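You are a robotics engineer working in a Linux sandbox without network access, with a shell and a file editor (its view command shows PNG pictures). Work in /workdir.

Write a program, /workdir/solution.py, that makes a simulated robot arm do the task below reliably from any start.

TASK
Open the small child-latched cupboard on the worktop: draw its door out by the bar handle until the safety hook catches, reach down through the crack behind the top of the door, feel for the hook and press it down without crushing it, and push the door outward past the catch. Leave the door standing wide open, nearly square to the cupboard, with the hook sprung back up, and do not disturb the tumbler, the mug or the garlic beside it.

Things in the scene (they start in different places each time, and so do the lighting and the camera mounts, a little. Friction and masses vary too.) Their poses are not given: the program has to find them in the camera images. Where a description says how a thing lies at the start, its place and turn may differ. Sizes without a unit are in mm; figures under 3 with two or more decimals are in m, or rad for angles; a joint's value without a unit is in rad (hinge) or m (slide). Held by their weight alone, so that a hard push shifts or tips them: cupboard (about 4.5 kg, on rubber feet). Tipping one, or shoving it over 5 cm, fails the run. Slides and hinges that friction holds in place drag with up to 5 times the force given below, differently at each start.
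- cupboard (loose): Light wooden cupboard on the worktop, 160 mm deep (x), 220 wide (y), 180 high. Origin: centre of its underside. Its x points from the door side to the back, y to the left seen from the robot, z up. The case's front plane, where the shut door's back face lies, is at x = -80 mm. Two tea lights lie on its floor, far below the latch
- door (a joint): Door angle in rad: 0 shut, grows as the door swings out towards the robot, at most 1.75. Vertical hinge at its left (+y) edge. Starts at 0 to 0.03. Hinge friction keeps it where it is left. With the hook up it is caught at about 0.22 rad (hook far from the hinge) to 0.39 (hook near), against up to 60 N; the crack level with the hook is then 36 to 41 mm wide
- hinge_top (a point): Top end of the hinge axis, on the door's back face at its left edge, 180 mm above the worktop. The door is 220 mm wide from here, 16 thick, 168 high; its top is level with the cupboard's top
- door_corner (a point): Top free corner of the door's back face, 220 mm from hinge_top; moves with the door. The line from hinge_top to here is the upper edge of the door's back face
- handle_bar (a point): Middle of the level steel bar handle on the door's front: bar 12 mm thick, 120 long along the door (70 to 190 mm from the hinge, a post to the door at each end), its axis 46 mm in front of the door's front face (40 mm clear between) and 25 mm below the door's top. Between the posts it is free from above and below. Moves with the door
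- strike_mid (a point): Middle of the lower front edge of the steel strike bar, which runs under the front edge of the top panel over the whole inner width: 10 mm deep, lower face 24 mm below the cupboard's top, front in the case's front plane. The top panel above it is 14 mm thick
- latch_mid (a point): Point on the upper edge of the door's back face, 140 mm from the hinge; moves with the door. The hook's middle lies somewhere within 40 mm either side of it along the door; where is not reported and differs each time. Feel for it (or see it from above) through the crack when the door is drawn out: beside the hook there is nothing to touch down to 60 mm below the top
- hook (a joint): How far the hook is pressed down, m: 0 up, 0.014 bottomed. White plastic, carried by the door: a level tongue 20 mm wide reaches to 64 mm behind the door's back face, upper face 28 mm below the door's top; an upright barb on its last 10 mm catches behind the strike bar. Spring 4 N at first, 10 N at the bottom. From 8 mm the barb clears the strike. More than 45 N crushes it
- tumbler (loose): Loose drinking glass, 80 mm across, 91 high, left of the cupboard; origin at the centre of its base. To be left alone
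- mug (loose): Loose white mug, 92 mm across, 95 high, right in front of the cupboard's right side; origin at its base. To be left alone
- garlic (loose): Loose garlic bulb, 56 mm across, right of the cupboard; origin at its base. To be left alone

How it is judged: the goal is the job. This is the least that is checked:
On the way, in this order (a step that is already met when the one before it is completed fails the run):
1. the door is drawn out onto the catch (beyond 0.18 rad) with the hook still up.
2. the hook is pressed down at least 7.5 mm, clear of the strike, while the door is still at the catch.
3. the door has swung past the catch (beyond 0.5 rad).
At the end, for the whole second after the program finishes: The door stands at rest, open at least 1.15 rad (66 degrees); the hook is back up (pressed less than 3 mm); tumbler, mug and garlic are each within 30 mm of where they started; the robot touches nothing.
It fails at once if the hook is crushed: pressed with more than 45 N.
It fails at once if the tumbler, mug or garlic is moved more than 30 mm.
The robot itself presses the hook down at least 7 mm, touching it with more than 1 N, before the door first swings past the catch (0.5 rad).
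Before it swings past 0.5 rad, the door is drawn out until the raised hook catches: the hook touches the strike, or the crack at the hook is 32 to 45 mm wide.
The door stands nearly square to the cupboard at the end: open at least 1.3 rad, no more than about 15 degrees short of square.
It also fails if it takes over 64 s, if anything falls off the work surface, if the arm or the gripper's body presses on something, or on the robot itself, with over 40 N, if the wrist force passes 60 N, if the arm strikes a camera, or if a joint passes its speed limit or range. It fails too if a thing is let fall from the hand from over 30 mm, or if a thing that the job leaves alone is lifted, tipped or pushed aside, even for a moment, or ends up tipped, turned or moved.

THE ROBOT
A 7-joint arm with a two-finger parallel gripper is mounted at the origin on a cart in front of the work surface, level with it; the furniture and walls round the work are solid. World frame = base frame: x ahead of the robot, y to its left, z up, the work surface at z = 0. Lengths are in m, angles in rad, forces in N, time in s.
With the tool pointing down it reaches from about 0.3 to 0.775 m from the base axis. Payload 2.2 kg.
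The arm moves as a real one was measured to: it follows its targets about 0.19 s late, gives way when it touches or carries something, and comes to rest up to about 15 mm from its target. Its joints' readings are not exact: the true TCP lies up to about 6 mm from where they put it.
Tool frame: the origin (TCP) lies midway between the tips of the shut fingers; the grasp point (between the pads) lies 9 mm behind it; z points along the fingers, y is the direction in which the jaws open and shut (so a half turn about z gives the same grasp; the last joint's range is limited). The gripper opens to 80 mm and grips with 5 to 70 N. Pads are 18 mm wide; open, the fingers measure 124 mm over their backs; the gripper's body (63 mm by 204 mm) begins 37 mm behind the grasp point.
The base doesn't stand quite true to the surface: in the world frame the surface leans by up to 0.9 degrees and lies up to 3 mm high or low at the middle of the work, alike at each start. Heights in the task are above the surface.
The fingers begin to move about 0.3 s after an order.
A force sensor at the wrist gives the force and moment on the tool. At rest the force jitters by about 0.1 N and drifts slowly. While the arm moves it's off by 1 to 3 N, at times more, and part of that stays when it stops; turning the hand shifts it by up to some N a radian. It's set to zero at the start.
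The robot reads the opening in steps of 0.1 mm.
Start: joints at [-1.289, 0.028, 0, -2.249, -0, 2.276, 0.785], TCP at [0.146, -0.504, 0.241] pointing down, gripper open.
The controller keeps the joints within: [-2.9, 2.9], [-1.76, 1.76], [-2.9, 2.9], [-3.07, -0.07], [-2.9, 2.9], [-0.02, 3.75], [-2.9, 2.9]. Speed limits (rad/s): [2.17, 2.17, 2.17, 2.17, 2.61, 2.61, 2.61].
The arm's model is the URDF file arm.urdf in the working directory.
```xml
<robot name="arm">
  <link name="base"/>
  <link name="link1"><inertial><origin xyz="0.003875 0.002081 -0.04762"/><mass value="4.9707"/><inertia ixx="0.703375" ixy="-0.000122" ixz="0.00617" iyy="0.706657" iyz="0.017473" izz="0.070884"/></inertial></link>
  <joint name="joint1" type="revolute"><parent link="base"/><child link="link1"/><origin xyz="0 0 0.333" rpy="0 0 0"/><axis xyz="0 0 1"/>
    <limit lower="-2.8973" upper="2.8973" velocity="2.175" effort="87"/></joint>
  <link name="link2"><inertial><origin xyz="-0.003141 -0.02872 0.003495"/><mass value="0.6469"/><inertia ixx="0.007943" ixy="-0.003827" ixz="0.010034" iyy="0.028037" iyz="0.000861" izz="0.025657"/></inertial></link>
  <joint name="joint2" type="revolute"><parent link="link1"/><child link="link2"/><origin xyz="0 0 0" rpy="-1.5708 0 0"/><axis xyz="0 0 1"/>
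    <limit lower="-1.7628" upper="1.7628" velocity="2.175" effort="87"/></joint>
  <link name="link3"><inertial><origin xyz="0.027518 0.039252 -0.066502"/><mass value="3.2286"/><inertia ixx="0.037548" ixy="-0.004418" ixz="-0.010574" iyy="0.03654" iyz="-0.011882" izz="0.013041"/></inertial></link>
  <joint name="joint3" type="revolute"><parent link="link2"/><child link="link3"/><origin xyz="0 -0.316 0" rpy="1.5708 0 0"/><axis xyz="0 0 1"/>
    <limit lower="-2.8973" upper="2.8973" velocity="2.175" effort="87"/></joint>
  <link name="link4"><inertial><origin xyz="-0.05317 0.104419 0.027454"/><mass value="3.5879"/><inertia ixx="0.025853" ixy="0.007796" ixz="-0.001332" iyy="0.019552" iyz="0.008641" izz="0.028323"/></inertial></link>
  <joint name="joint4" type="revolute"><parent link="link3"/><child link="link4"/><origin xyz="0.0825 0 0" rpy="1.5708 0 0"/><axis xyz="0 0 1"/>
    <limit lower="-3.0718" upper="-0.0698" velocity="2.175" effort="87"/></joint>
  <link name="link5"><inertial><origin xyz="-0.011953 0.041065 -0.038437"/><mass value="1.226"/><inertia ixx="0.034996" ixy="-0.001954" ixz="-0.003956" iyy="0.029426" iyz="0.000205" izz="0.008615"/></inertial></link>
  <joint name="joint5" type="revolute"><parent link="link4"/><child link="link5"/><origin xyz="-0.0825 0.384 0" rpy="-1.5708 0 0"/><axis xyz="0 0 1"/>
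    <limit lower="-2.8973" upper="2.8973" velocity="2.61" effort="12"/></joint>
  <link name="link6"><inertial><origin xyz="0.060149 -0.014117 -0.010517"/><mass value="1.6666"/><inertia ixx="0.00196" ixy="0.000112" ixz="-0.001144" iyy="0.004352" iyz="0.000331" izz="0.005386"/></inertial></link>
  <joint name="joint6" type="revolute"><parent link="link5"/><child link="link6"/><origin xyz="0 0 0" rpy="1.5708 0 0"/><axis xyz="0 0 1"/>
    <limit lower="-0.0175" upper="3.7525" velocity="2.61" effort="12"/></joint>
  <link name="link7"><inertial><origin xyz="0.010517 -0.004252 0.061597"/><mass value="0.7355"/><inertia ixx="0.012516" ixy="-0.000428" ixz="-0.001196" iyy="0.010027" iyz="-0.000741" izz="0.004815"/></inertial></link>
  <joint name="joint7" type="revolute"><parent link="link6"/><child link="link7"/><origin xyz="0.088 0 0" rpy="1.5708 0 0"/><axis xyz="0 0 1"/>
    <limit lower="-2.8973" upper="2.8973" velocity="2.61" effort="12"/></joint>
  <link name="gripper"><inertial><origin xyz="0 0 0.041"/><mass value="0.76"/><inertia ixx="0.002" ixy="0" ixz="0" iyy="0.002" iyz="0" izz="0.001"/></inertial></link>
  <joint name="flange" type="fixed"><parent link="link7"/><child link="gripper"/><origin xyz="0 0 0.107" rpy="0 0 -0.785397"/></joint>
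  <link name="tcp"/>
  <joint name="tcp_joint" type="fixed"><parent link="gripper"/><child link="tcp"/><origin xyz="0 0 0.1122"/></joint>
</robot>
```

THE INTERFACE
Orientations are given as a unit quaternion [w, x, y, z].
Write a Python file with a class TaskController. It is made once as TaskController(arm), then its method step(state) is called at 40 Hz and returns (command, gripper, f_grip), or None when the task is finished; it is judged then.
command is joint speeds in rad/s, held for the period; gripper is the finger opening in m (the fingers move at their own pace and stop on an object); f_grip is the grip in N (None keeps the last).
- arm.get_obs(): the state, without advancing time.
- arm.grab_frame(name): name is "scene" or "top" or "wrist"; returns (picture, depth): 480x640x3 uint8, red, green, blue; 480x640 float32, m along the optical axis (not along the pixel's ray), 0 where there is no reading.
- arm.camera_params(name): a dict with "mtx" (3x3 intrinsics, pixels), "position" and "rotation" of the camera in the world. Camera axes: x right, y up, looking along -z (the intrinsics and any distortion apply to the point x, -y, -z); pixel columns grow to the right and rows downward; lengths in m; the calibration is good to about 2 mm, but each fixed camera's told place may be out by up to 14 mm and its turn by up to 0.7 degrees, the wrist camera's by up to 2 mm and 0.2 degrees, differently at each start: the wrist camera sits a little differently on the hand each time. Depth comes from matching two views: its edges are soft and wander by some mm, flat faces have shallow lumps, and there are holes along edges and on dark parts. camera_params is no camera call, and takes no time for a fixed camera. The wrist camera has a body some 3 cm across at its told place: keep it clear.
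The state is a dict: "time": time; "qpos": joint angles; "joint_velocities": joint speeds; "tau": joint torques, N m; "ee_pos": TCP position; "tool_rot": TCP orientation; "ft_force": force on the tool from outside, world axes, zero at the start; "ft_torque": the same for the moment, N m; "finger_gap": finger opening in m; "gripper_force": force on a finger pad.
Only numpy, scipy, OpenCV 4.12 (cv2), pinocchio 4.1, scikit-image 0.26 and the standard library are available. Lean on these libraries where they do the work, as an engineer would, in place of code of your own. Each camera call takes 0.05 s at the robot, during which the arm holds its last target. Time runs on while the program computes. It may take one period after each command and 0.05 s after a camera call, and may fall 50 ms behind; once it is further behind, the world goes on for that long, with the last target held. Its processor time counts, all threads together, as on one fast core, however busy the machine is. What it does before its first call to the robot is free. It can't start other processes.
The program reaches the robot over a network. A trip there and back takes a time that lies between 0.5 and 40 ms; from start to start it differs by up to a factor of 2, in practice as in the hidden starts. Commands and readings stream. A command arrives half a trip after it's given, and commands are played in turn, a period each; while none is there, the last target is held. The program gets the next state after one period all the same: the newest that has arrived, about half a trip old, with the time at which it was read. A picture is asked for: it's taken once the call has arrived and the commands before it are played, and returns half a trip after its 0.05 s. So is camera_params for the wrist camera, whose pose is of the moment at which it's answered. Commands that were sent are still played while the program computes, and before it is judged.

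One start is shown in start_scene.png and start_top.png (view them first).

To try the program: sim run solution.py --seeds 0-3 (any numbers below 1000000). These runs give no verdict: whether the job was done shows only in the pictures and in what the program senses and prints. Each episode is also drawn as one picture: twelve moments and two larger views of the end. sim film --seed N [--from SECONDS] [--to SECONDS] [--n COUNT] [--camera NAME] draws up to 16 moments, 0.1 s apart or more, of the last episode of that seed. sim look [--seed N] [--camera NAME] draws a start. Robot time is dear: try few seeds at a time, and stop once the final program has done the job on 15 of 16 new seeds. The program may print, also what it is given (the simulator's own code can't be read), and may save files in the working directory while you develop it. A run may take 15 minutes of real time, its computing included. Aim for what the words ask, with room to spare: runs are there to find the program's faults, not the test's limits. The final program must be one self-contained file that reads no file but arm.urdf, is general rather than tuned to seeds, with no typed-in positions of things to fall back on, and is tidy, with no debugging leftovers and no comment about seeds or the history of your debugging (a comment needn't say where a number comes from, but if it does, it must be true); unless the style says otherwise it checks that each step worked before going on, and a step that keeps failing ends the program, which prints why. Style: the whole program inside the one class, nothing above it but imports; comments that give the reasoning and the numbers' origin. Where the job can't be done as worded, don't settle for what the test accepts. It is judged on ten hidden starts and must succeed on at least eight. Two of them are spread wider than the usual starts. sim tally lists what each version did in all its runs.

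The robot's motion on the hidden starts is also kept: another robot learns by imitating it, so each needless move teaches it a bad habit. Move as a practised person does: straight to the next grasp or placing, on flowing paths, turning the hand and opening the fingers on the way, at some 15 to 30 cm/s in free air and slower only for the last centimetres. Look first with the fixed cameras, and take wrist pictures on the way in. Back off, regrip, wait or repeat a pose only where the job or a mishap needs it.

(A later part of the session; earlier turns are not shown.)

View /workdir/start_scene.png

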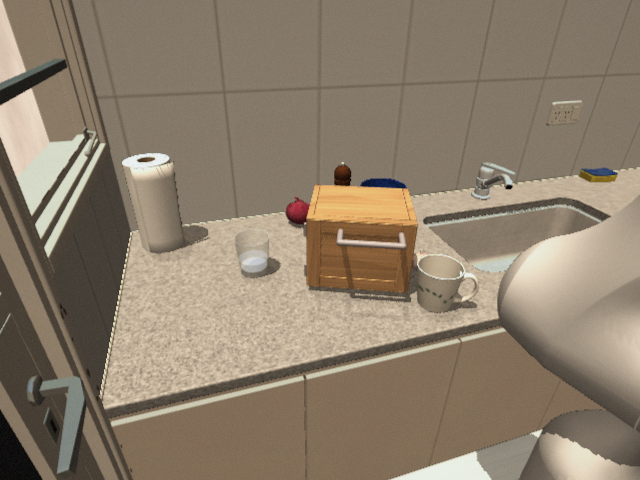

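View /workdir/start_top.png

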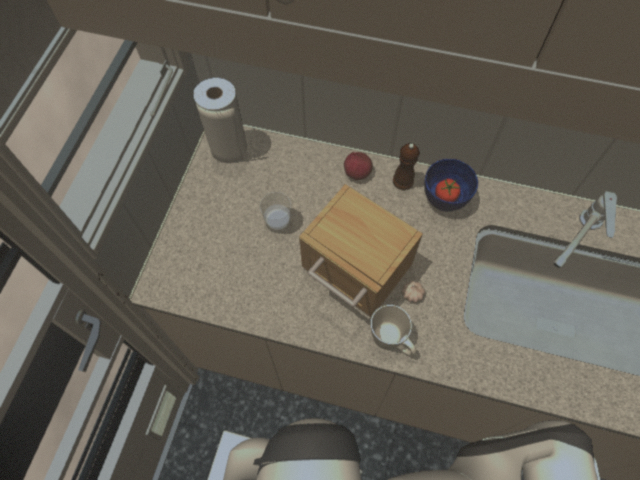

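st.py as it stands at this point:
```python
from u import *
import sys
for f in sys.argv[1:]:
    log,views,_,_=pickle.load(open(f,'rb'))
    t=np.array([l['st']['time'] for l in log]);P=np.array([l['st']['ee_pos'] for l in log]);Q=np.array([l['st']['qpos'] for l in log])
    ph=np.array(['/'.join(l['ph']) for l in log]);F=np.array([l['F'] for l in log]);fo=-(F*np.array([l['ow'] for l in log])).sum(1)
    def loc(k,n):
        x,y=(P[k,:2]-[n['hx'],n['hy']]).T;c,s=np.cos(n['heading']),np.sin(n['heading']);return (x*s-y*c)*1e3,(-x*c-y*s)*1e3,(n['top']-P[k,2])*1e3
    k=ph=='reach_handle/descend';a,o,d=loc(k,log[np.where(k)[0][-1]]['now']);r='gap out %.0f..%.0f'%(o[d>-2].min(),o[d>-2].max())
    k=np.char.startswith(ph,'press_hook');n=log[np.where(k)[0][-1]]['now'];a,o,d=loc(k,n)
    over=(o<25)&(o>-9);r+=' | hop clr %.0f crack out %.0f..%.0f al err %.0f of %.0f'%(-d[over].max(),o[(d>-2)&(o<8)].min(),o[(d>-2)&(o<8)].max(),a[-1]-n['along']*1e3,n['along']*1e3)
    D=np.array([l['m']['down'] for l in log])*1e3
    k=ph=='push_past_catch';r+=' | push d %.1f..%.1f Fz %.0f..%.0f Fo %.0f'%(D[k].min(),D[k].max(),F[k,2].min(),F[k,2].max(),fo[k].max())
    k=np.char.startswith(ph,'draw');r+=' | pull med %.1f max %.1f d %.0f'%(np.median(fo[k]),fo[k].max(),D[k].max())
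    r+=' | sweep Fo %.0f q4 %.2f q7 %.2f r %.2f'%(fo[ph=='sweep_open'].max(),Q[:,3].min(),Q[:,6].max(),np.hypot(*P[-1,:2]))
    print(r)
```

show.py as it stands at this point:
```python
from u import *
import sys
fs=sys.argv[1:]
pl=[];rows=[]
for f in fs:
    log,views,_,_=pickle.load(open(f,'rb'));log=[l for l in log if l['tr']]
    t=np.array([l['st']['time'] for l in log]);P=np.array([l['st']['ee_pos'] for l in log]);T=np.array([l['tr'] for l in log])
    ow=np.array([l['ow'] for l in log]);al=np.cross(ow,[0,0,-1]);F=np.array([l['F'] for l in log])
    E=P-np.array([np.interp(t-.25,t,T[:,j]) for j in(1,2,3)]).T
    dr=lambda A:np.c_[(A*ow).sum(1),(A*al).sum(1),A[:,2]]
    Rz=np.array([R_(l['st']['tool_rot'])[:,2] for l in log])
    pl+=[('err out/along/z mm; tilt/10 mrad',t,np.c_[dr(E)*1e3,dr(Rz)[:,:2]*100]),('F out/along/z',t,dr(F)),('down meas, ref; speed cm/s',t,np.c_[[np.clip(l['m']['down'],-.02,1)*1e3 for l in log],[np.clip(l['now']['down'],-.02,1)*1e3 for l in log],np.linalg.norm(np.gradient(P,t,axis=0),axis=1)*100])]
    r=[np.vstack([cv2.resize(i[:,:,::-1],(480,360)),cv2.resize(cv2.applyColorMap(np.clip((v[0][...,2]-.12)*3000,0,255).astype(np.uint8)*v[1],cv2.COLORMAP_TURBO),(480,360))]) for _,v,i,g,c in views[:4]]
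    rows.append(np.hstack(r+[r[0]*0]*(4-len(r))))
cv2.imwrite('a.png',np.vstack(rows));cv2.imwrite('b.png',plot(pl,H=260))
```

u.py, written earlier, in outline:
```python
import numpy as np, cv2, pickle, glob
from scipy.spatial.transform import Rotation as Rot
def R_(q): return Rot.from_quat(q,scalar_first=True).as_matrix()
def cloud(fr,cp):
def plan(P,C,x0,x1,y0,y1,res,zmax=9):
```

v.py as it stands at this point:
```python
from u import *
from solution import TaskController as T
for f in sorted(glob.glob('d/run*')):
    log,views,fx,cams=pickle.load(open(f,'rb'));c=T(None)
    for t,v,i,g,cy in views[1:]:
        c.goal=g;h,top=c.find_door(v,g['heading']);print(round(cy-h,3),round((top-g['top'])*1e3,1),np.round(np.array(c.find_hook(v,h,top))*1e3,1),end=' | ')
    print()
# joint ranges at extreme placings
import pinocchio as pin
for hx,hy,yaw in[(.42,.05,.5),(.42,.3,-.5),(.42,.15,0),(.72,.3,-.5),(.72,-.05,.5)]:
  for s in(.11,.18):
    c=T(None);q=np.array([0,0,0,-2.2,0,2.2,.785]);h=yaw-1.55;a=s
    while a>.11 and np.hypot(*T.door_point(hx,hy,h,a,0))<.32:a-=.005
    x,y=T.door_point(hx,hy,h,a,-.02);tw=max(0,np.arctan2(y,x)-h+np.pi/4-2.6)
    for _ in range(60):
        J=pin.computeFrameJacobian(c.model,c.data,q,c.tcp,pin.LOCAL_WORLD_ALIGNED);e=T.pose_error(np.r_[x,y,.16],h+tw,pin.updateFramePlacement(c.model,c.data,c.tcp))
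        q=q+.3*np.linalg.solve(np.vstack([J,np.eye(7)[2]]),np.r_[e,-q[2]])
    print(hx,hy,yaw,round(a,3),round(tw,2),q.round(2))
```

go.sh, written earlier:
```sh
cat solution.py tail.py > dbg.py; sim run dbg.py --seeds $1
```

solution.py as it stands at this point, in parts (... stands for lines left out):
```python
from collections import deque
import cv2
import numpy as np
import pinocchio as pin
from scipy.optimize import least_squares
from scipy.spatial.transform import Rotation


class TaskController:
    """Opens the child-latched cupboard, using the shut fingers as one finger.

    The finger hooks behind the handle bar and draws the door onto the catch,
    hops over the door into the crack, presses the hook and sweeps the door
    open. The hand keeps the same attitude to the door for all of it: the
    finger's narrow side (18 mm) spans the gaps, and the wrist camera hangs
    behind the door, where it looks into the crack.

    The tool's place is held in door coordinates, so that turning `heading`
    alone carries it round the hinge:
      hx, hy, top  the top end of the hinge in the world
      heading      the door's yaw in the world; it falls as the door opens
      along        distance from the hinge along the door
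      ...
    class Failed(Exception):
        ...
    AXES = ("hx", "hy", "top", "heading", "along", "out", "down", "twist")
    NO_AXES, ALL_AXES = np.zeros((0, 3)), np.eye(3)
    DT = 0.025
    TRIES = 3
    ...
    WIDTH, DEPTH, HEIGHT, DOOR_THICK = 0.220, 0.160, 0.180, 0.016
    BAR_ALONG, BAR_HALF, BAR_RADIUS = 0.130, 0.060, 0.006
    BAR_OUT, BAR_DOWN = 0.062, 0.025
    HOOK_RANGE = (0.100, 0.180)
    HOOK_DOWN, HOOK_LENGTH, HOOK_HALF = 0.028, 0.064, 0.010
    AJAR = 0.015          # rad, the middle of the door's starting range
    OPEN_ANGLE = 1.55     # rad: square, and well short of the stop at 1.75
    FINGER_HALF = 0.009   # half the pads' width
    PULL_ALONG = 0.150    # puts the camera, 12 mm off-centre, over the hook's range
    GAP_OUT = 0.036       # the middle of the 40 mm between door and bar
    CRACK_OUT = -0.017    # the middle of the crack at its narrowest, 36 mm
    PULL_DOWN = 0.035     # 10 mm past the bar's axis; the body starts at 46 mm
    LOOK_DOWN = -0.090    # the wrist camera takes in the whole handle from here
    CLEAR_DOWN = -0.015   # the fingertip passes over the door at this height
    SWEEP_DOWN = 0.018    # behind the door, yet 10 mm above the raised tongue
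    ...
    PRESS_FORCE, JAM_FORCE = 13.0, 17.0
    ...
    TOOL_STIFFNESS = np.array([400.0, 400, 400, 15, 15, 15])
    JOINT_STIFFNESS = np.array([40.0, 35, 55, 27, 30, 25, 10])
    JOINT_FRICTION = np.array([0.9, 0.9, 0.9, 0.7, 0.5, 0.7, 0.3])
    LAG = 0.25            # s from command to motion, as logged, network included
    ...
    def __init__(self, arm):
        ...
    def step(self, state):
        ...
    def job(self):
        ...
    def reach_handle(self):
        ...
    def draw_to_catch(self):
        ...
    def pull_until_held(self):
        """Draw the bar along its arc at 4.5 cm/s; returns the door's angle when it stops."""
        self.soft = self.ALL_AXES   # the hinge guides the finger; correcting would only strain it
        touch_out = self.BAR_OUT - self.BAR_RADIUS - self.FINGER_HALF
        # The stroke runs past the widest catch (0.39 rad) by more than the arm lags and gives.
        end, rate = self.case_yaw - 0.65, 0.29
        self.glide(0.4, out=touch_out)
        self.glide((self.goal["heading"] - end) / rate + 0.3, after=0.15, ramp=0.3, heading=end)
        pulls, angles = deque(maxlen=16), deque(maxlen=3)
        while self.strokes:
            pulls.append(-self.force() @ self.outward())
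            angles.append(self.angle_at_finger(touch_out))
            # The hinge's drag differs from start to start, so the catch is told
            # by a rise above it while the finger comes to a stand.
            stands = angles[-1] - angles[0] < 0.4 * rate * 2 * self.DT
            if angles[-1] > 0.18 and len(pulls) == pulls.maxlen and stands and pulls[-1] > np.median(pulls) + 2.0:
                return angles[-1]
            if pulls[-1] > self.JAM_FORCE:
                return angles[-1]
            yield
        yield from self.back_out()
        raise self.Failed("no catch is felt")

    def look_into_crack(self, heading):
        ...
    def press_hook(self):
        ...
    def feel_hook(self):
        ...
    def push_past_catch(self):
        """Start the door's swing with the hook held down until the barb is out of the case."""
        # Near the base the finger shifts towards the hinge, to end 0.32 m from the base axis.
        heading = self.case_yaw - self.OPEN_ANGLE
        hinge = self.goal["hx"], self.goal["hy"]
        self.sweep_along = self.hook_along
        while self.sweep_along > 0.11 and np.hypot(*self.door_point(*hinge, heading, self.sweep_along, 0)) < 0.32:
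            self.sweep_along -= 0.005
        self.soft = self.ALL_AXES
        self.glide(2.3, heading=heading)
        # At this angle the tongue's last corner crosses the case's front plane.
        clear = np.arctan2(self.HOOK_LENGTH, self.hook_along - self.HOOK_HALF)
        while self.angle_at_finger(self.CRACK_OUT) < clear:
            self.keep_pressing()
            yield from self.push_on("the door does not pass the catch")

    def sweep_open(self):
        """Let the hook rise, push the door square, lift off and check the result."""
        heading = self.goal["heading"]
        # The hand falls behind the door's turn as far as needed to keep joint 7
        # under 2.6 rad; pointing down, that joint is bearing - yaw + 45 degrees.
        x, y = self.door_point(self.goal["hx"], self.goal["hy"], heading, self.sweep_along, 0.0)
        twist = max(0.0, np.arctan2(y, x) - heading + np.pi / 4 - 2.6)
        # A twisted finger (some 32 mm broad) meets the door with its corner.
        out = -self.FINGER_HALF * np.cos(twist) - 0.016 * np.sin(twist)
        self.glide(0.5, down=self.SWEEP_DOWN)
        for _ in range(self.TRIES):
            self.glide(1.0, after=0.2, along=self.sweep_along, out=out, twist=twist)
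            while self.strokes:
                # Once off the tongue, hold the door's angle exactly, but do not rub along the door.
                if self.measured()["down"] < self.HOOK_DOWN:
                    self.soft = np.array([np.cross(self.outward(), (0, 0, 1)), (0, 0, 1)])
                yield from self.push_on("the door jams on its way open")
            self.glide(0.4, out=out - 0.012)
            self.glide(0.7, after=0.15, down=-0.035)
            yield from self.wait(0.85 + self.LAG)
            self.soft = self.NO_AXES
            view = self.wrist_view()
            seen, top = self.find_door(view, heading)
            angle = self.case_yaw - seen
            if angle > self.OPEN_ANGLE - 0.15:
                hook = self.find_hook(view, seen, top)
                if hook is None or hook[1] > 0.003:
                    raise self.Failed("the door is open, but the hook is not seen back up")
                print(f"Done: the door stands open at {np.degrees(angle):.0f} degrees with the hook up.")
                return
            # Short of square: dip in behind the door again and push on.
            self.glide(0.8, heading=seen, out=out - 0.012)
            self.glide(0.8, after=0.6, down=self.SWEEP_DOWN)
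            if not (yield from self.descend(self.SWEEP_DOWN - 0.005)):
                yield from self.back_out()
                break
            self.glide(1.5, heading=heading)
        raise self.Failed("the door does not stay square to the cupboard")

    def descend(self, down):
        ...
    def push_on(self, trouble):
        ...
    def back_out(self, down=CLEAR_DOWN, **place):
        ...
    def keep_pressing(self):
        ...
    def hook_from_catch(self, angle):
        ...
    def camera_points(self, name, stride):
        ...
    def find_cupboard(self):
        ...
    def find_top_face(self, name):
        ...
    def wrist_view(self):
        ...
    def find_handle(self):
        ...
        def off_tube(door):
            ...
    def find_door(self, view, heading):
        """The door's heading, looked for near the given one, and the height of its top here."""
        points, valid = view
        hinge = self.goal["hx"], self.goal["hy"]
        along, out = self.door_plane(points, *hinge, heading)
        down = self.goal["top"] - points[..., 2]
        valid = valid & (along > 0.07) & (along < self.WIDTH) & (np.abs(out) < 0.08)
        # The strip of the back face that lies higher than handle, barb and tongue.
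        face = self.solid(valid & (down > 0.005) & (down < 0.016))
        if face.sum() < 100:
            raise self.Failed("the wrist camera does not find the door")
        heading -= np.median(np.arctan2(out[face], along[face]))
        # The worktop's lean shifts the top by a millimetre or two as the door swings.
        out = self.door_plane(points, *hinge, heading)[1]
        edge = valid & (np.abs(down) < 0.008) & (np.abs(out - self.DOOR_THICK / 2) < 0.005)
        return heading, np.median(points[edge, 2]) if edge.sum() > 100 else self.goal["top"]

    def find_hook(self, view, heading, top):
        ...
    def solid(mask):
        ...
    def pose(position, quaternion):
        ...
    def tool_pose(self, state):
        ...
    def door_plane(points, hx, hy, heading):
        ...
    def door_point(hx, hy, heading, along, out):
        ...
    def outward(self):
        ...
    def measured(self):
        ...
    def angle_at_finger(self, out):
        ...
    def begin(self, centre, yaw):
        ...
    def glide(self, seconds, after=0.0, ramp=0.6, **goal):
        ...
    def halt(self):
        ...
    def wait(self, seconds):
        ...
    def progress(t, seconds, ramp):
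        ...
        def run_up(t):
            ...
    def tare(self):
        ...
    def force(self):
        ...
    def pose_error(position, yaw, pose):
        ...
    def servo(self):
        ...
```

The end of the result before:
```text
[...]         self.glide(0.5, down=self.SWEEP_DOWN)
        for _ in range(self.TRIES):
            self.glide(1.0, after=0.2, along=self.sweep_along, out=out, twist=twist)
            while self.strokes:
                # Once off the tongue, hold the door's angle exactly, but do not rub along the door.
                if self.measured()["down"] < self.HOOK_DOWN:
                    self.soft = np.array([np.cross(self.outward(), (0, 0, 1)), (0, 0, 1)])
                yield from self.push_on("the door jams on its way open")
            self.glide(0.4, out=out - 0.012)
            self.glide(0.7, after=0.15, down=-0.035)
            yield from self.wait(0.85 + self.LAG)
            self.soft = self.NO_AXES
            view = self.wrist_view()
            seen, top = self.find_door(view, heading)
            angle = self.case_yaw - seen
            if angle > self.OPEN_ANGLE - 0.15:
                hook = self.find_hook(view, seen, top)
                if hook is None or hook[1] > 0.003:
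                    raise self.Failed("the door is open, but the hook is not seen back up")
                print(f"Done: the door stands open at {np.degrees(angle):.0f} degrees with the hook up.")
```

```bash
cd /workdir; cat > ed.py <<'E'
s=open('solution.py').read()
def rep(a,b):
    global s
    assert s.count(a)==1,a
    s=s.replace(a,b)
blk='''        # The hand falls behind the door's turn as far as needed to keep joint 7
        # under 2.6 rad; pointing down, that joint is bearing - yaw + 45 degrees.
        x, y = self.door_point(self.goal["hx"], self.goal["hy"], heading, self.sweep_along, 0.0)
        twist = max(0.0, np.arctan2(y, x) - heading + np.pi / 4 - 2.6)
'''
rep('        heading = self.goal["heading"]\n'+blk,'        heading, twist = self.goal["heading"], self.goal["twist"]\n')
rep("        self.soft = self.ALL_AXES\n        self.glide(2.3, heading=heading)\n",blk.replace('self.goal["hx"], self.goal["hy"]','*hinge')+"        self.soft = self.ALL_AXES\n        self.glide(2.3, heading=heading, twist=twist)\n")
rep("along=self.sweep_along, out=out, twist=twist)","along=self.sweep_along, out=out)")
rep("# The worktop's lean shifts the top by a millimetre or two as the door swings.","# The top is measured afresh, as it reads up to 3 mm differently from view to view.")
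rep('''The hand keeps the same attitude to the door for all of it: the
    finger's narrow side (18 mm) spans the gaps, and the wrist camera hangs
    behind the door, where it looks into the crack.''','''The hand keeps one attitude to the door from handle to hook: the
    finger's narrow side (18 mm) spans the gaps, and the wrist camera hangs
    behind the door, where it looks into the crack.''')
open('solution.py','w').write(s)
E
python3 ed.py; mv d/run* old/; sh go.sh 8-8 | grep -v "\[\|drawn\|printed";sh go.sh 12-14 | grep -v "\[\|drawn\|printed"; python3 st.py d/run*; python3 show.py $(ls d/run*|head -2)
```

View /workdir/b.png

```text
seed 8: ran (13.23 s)
  peaks (forces smoothed over 0.04 s; joint_speed as a share of its limit): {'wrist_N': 15.88, 'joint_speed': 0.32}
    handle {'hx': (0.597, -0.0), 'hy': (0.065, 0.001), 'heading': (-0.342, 0.006), 'top': (0.18, 0.0)}
    door seen 0.297 expected 0.300 dtop 1.9
    hook along 129.0 pressed 0.1
    door seen 1.541 expected 1.550 dtop 0.9
    hook along 127.2 pressed 0.4
    Done: the door stands open at 88 degrees with the hook up.
    d/run_1799217885_59683.pkl
1 run
seed 12: ran (13.98 s)
  peaks (forces smoothed over 0.04 s; joint_speed as a share of its limit): {'wrist_N': 15.18, 'joint_speed': 0.36}
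    handle {'hx': (0.542, 0.002), 'hy': (0.246, -0.009), 'heading': (0.102, 0.03), 'top': (0.186, 0.006)}
    door seen 0.346 expected 0.358 dtop -0.6
    hook along 116.5 pressed -0.6
    door seen 1.491 expected 1.550 dtop 1.0
    hook along 115.8 pressed -0.5
    Done: the door stands open at 85 degrees with the hook up.
    d/run_1799217899_54243.pkl
seed 13: ran (13.73 s)
  peaks (forces smoothed over 0.04 s; joint_speed as a share of its limit): {'wrist_N': 15.51, 'joint_speed': 0.4}
    handle {'hx': (0.555, -0.001), 'hy': (0.214, -0.01), 'heading': (0.397, 0.037), 'top': (0.185, 0.005)}
    door seen 0.252 expected 0.255 dtop -0.3
    hook along 171.9 pressed -0.3
    door seen 1.551 expected 1.550 dtop 0.7
    hook along 171.4 pressed 0.4
    Done: the door stands open at 89 degrees with the hook up.
    d/run_1799217899_55519.pkl
seed 14: ran (13.62 s)
  peaks (forces smoothed over 0.04 s; joint_speed as a share of its limit): {'wrist_N': 16.56, 'joint_speed': 0.35}
    handle {'hx': (0.64, 0.014), 'hy': (0.14, -0.019), 'heading': (-0.189, -0.035), 'top': (0.184, 0.004)}
    door seen 0.288 expected 0.285 dtop -0.4
    hook along 140.0 pressed -0.3
    door seen 1.536 expected 1.550 dtop 1.8
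    hook along 141.6 pressed 0.3
    Done: the door stands open at 88 degrees with the hook up.
    d/run_1799217899_63951.pkl
3 run
gap out 37..37 | hop clr 18 crack out -19..-17 al err 1 of 129 | push d 42.4..42.6 Fz 12..19 Fo 6 | pull med 1.5 max 8.4 d 37 | sweep Fo 11 q4 -2.54 q7 2.57 r 0.48
gap out 37..37 | hop clr 17 crack out -18..-16 al err -1 of 116 | push d 43.5..43.8 Fz 10..20 Fo 5 | pull med 2.3 max 10.4 d 38 | sweep Fo 7 q4 -2.68 q7 2.58 r 0.48
gap out 38..38 | hop clr 17 crack out -19..-17 al err 1 of 172 | push d 43.6..44.0 Fz 10..17 Fo 4 | pull med 2.0 max 9.6 d 38 | sweep Fo 5 q4 -2.62 q7 2.25 r 0.43
gap out 36..36 | hop clr 18 crack out -20..-17 al err 0 of 140 | push d 43.2..43.4 Fz 12..19 Fo 6 | pull med 1.2 max 8.8 d 38 | sweep Fo 7 q4 -2.56 q7 2.58 r 0.52
```

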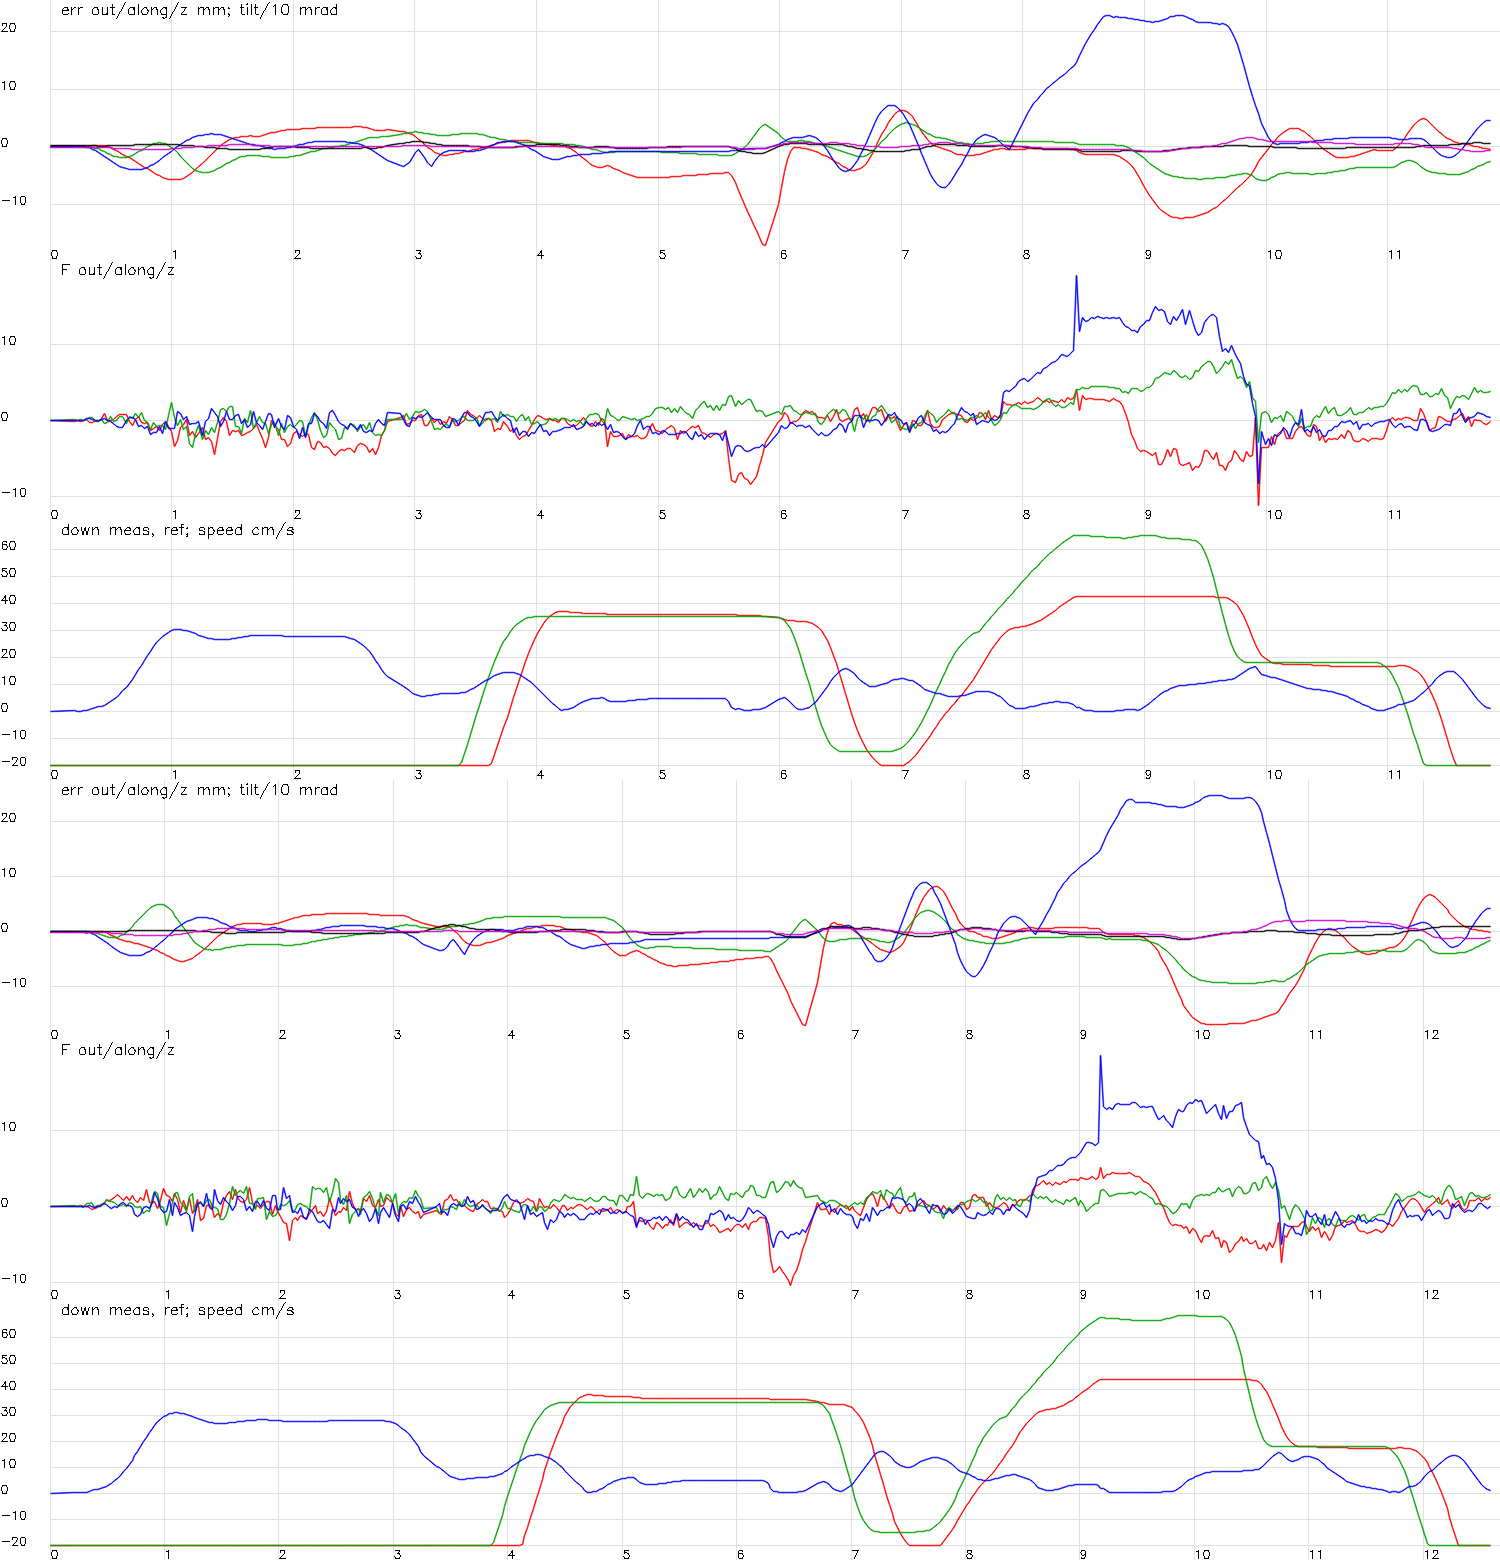

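```bash
cd /workdir; sim run solution.py --seeds 100-107 | grep -v "drawn\|printed"
```

```text
seed 100: ran (13.67 s)
  peaks (forces smoothed over 0.04 s; joint_speed as a share of its limit): {'wrist_N': 15.32, 'joint_speed': 0.4}
    Done: the door stands open at 89 degrees with the hook up.
seed 101: ran (13.49 s)
  peaks (forces smoothed over 0.04 s; joint_speed as a share of its limit): {'wrist_N': 14.64, 'joint_speed': 0.39}
    Done: the door stands open at 90 degrees with the hook up.
seed 102: ran (13.35 s)
  peaks (forces smoothed over 0.04 s; joint_speed as a share of its limit): {'wrist_N': 14.35, 'joint_speed': 0.38}
    Done: the door stands open at 88 degrees with the hook up.
seed 103: ran (13.32 s)
  peaks (forces smoothed over 0.04 s; joint_speed as a share of its limit): {'wrist_N': 16.22, 'joint_speed': 0.38}
    Done: the door stands open at 88 degrees with the hook up.
seed 104: ran (13.59 s)
  peaks (forces smoothed over 0.04 s; joint_speed as a share of its limit): {'wrist_N': 16.47, 'joint_speed': 0.4}
    Done: the door stands open at 89 degrees with the hook up.
seed 105: ran (13.75 s)
  peaks (forces smoothed over 0.04 s; joint_speed as a share of its limit): {'wrist_N': 16.06, 'joint_speed': 0.33}
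    Done: the door stands open at 87 degrees with the hook up.
seed 106: ran (13.72 s)
  peaks (forces smoothed over 0.04 s; joint_speed as a share of its limit): {'wrist_N': 14.82, 'joint_speed': 0.34}
    Done: the door stands open at 86 degrees with the hook up.
seed 107: ran (13.91 s)
  peaks (forces smoothed over 0.04 s; joint_speed as a share of its limit): {'wrist_N': 14.31, 'joint_speed': 0.35}
    Done: the door stands open at 87 degrees with the hook up.
8 run
```

```bash
cd /workdir; sim run solution.py --seeds 108-115 | grep -v "drawn\|printed"; cat > v.py <<'E'
from u import *
T=[]
for s in range(100,116):
    im=cv2.imread(glob.glob('pics/film_*_%d.png'%s)[0]);a=im[:225,:300];b=im[450:675,900:1200]
    c=lambda x:cv2.resize(x[60:180,50:230],(330,220),interpolation=cv2.INTER_CUBIC)
    T.append(np.hstack([c(a),c(b),cv2.resize(im[675:,:600],(293,220))]))
cv2.imwrite('a.png',np.vstack([np.hstack(T[i:i+2]) for i in range(0,16,2)]))
E
python3 v.py; sim tally solution.py | tail -5
```

View /workdir/a.png

```text
seed 108: ran (13.94 s)
  peaks (forces smoothed over 0.04 s; joint_speed as a share of its limit): {'wrist_N': 15.65, 'joint_speed': 0.32}
    Done: the door stands open at 86 degrees with the hook up.
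seed 109: ran (13.62 s)
  peaks (forces smoothed over 0.04 s; joint_speed as a share of its limit): {'wrist_N': 14.09, 'joint_speed': 0.36}
    Done: the door stands open at 87 degrees with the hook up.
seed 110: ran (13.32 s)
  peaks (forces smoothed over 0.04 s; joint_speed as a share of its limit): {'wrist_N': 16.43, 'joint_speed': 0.38}
    Done: the door stands open at 89 degrees with the hook up.
seed 111: ran (13.72 s)
  peaks (forces smoothed over 0.04 s; joint_speed as a share of its limit): {'wrist_N': 14.52, 'joint_speed': 0.33}
    Done: the door stands open at 87 degrees with the hook up.
seed 112: ran (13.72 s)
  peaks (forces smoothed over 0.04 s; joint_speed as a share of its limit): {'wrist_N': 15.23, 'joint_speed': 0.32}
    Done: the door stands open at 88 degrees with the hook up.
seed 113: ran (13.3 s)
  peaks (forces smoothed over 0.04 s; joint_speed as a share of its limit): {'wrist_N': 14.93, 'joint_speed': 0.42}
    Done: the door stands open at 88 degrees with the hook up.
seed 114: ran (13.47 s)
  peaks (forces smoothed over 0.04 s; joint_speed as a share of its limit): {'wrist_N': 14.57, 'joint_speed': 0.39}
    Done: the door stands open at 89 degrees with the hook up.
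seed 115: ran (13.52 s)
  peaks (forces smoothed over 0.04 s; joint_speed as a share of its limit): {'wrist_N': 15.75, 'joint_speed': 0.33}
    Done: the door stands open at 88 degrees with the hook up.
8 run
version 4, dbg.py: 2 runs, on seeds 2-3; peak wrist force 16 N, highest fall 0 mm, largest shift of a thing to be left alone 0 mm
version 5, flt.py: 1 runs, on seeds 0; peak wrist force 17 N, highest fall 0 mm, largest shift of a thing to be left alone 0 mm
version 6, dbg.py: 8 runs, on seeds 4-11; peak wrist force 17 N, highest fall 0 mm, largest shift of a thing to be left alone 0 mm
version 7, dbg.py: 4 runs, on seeds 8,12-14; peak wrist force 17 N, highest fall 0 mm, largest shift of a thing to be left alone 0 mm
version 8, solution.py as it stands: 16 runs, on seeds 100-115; peak wrist force 16 N, highest fall 0 mm, largest shift of a thing to be left alone 0 mm
```

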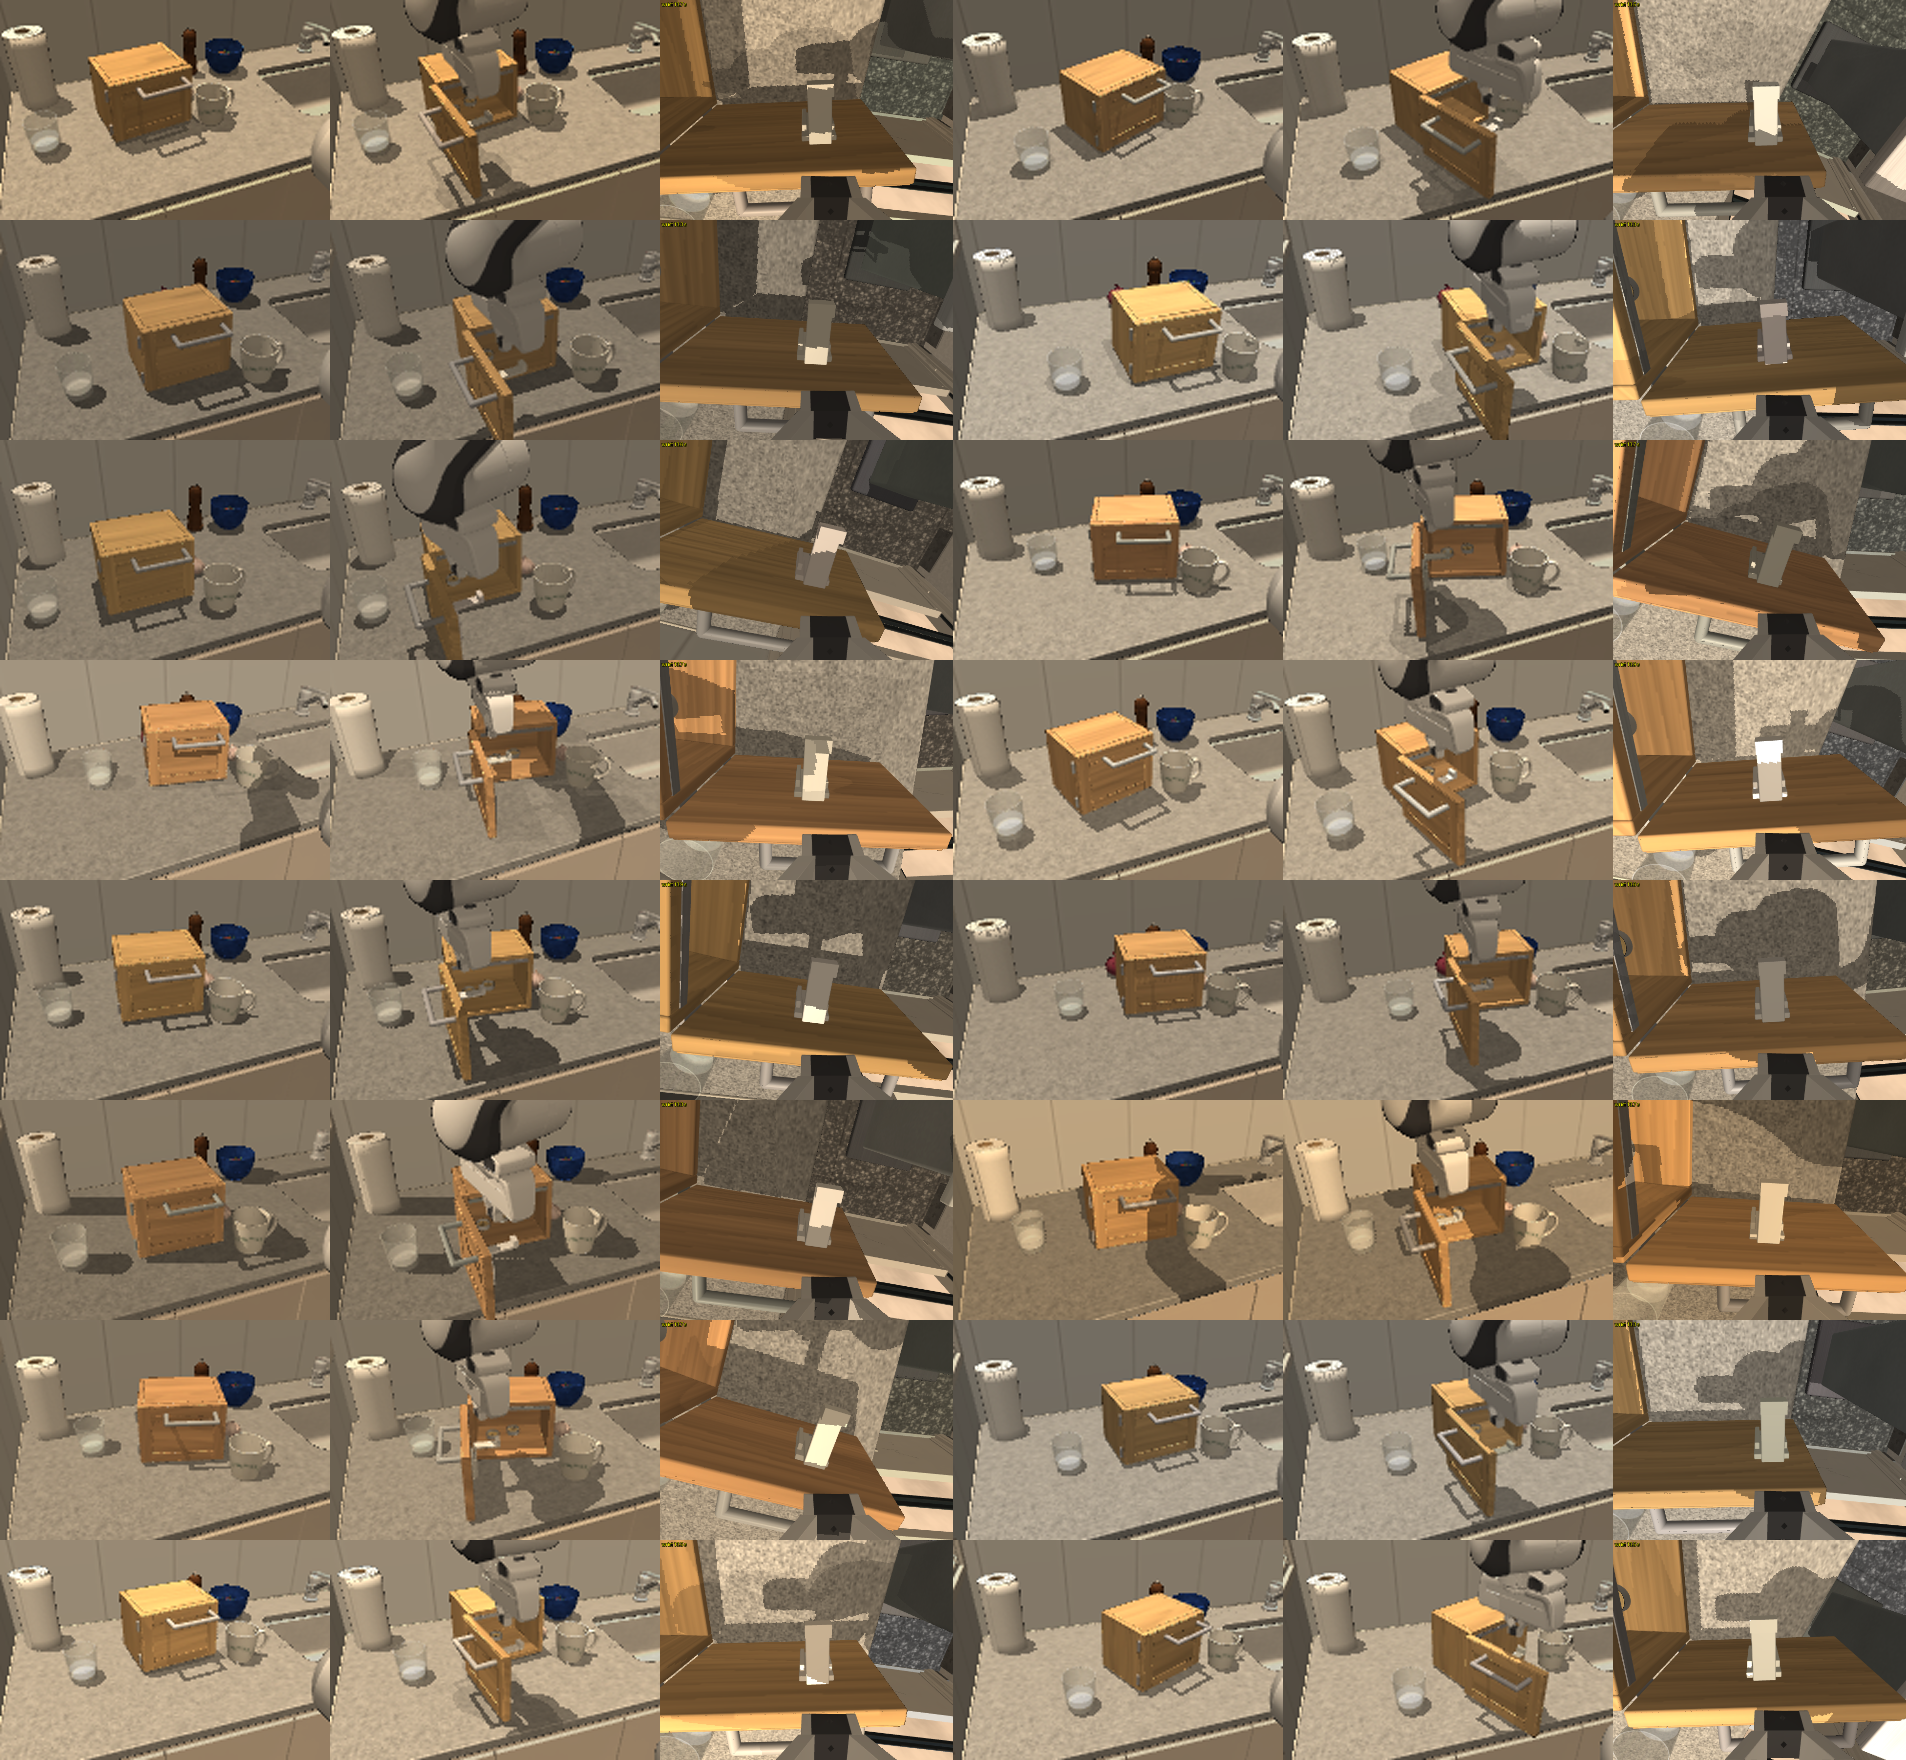

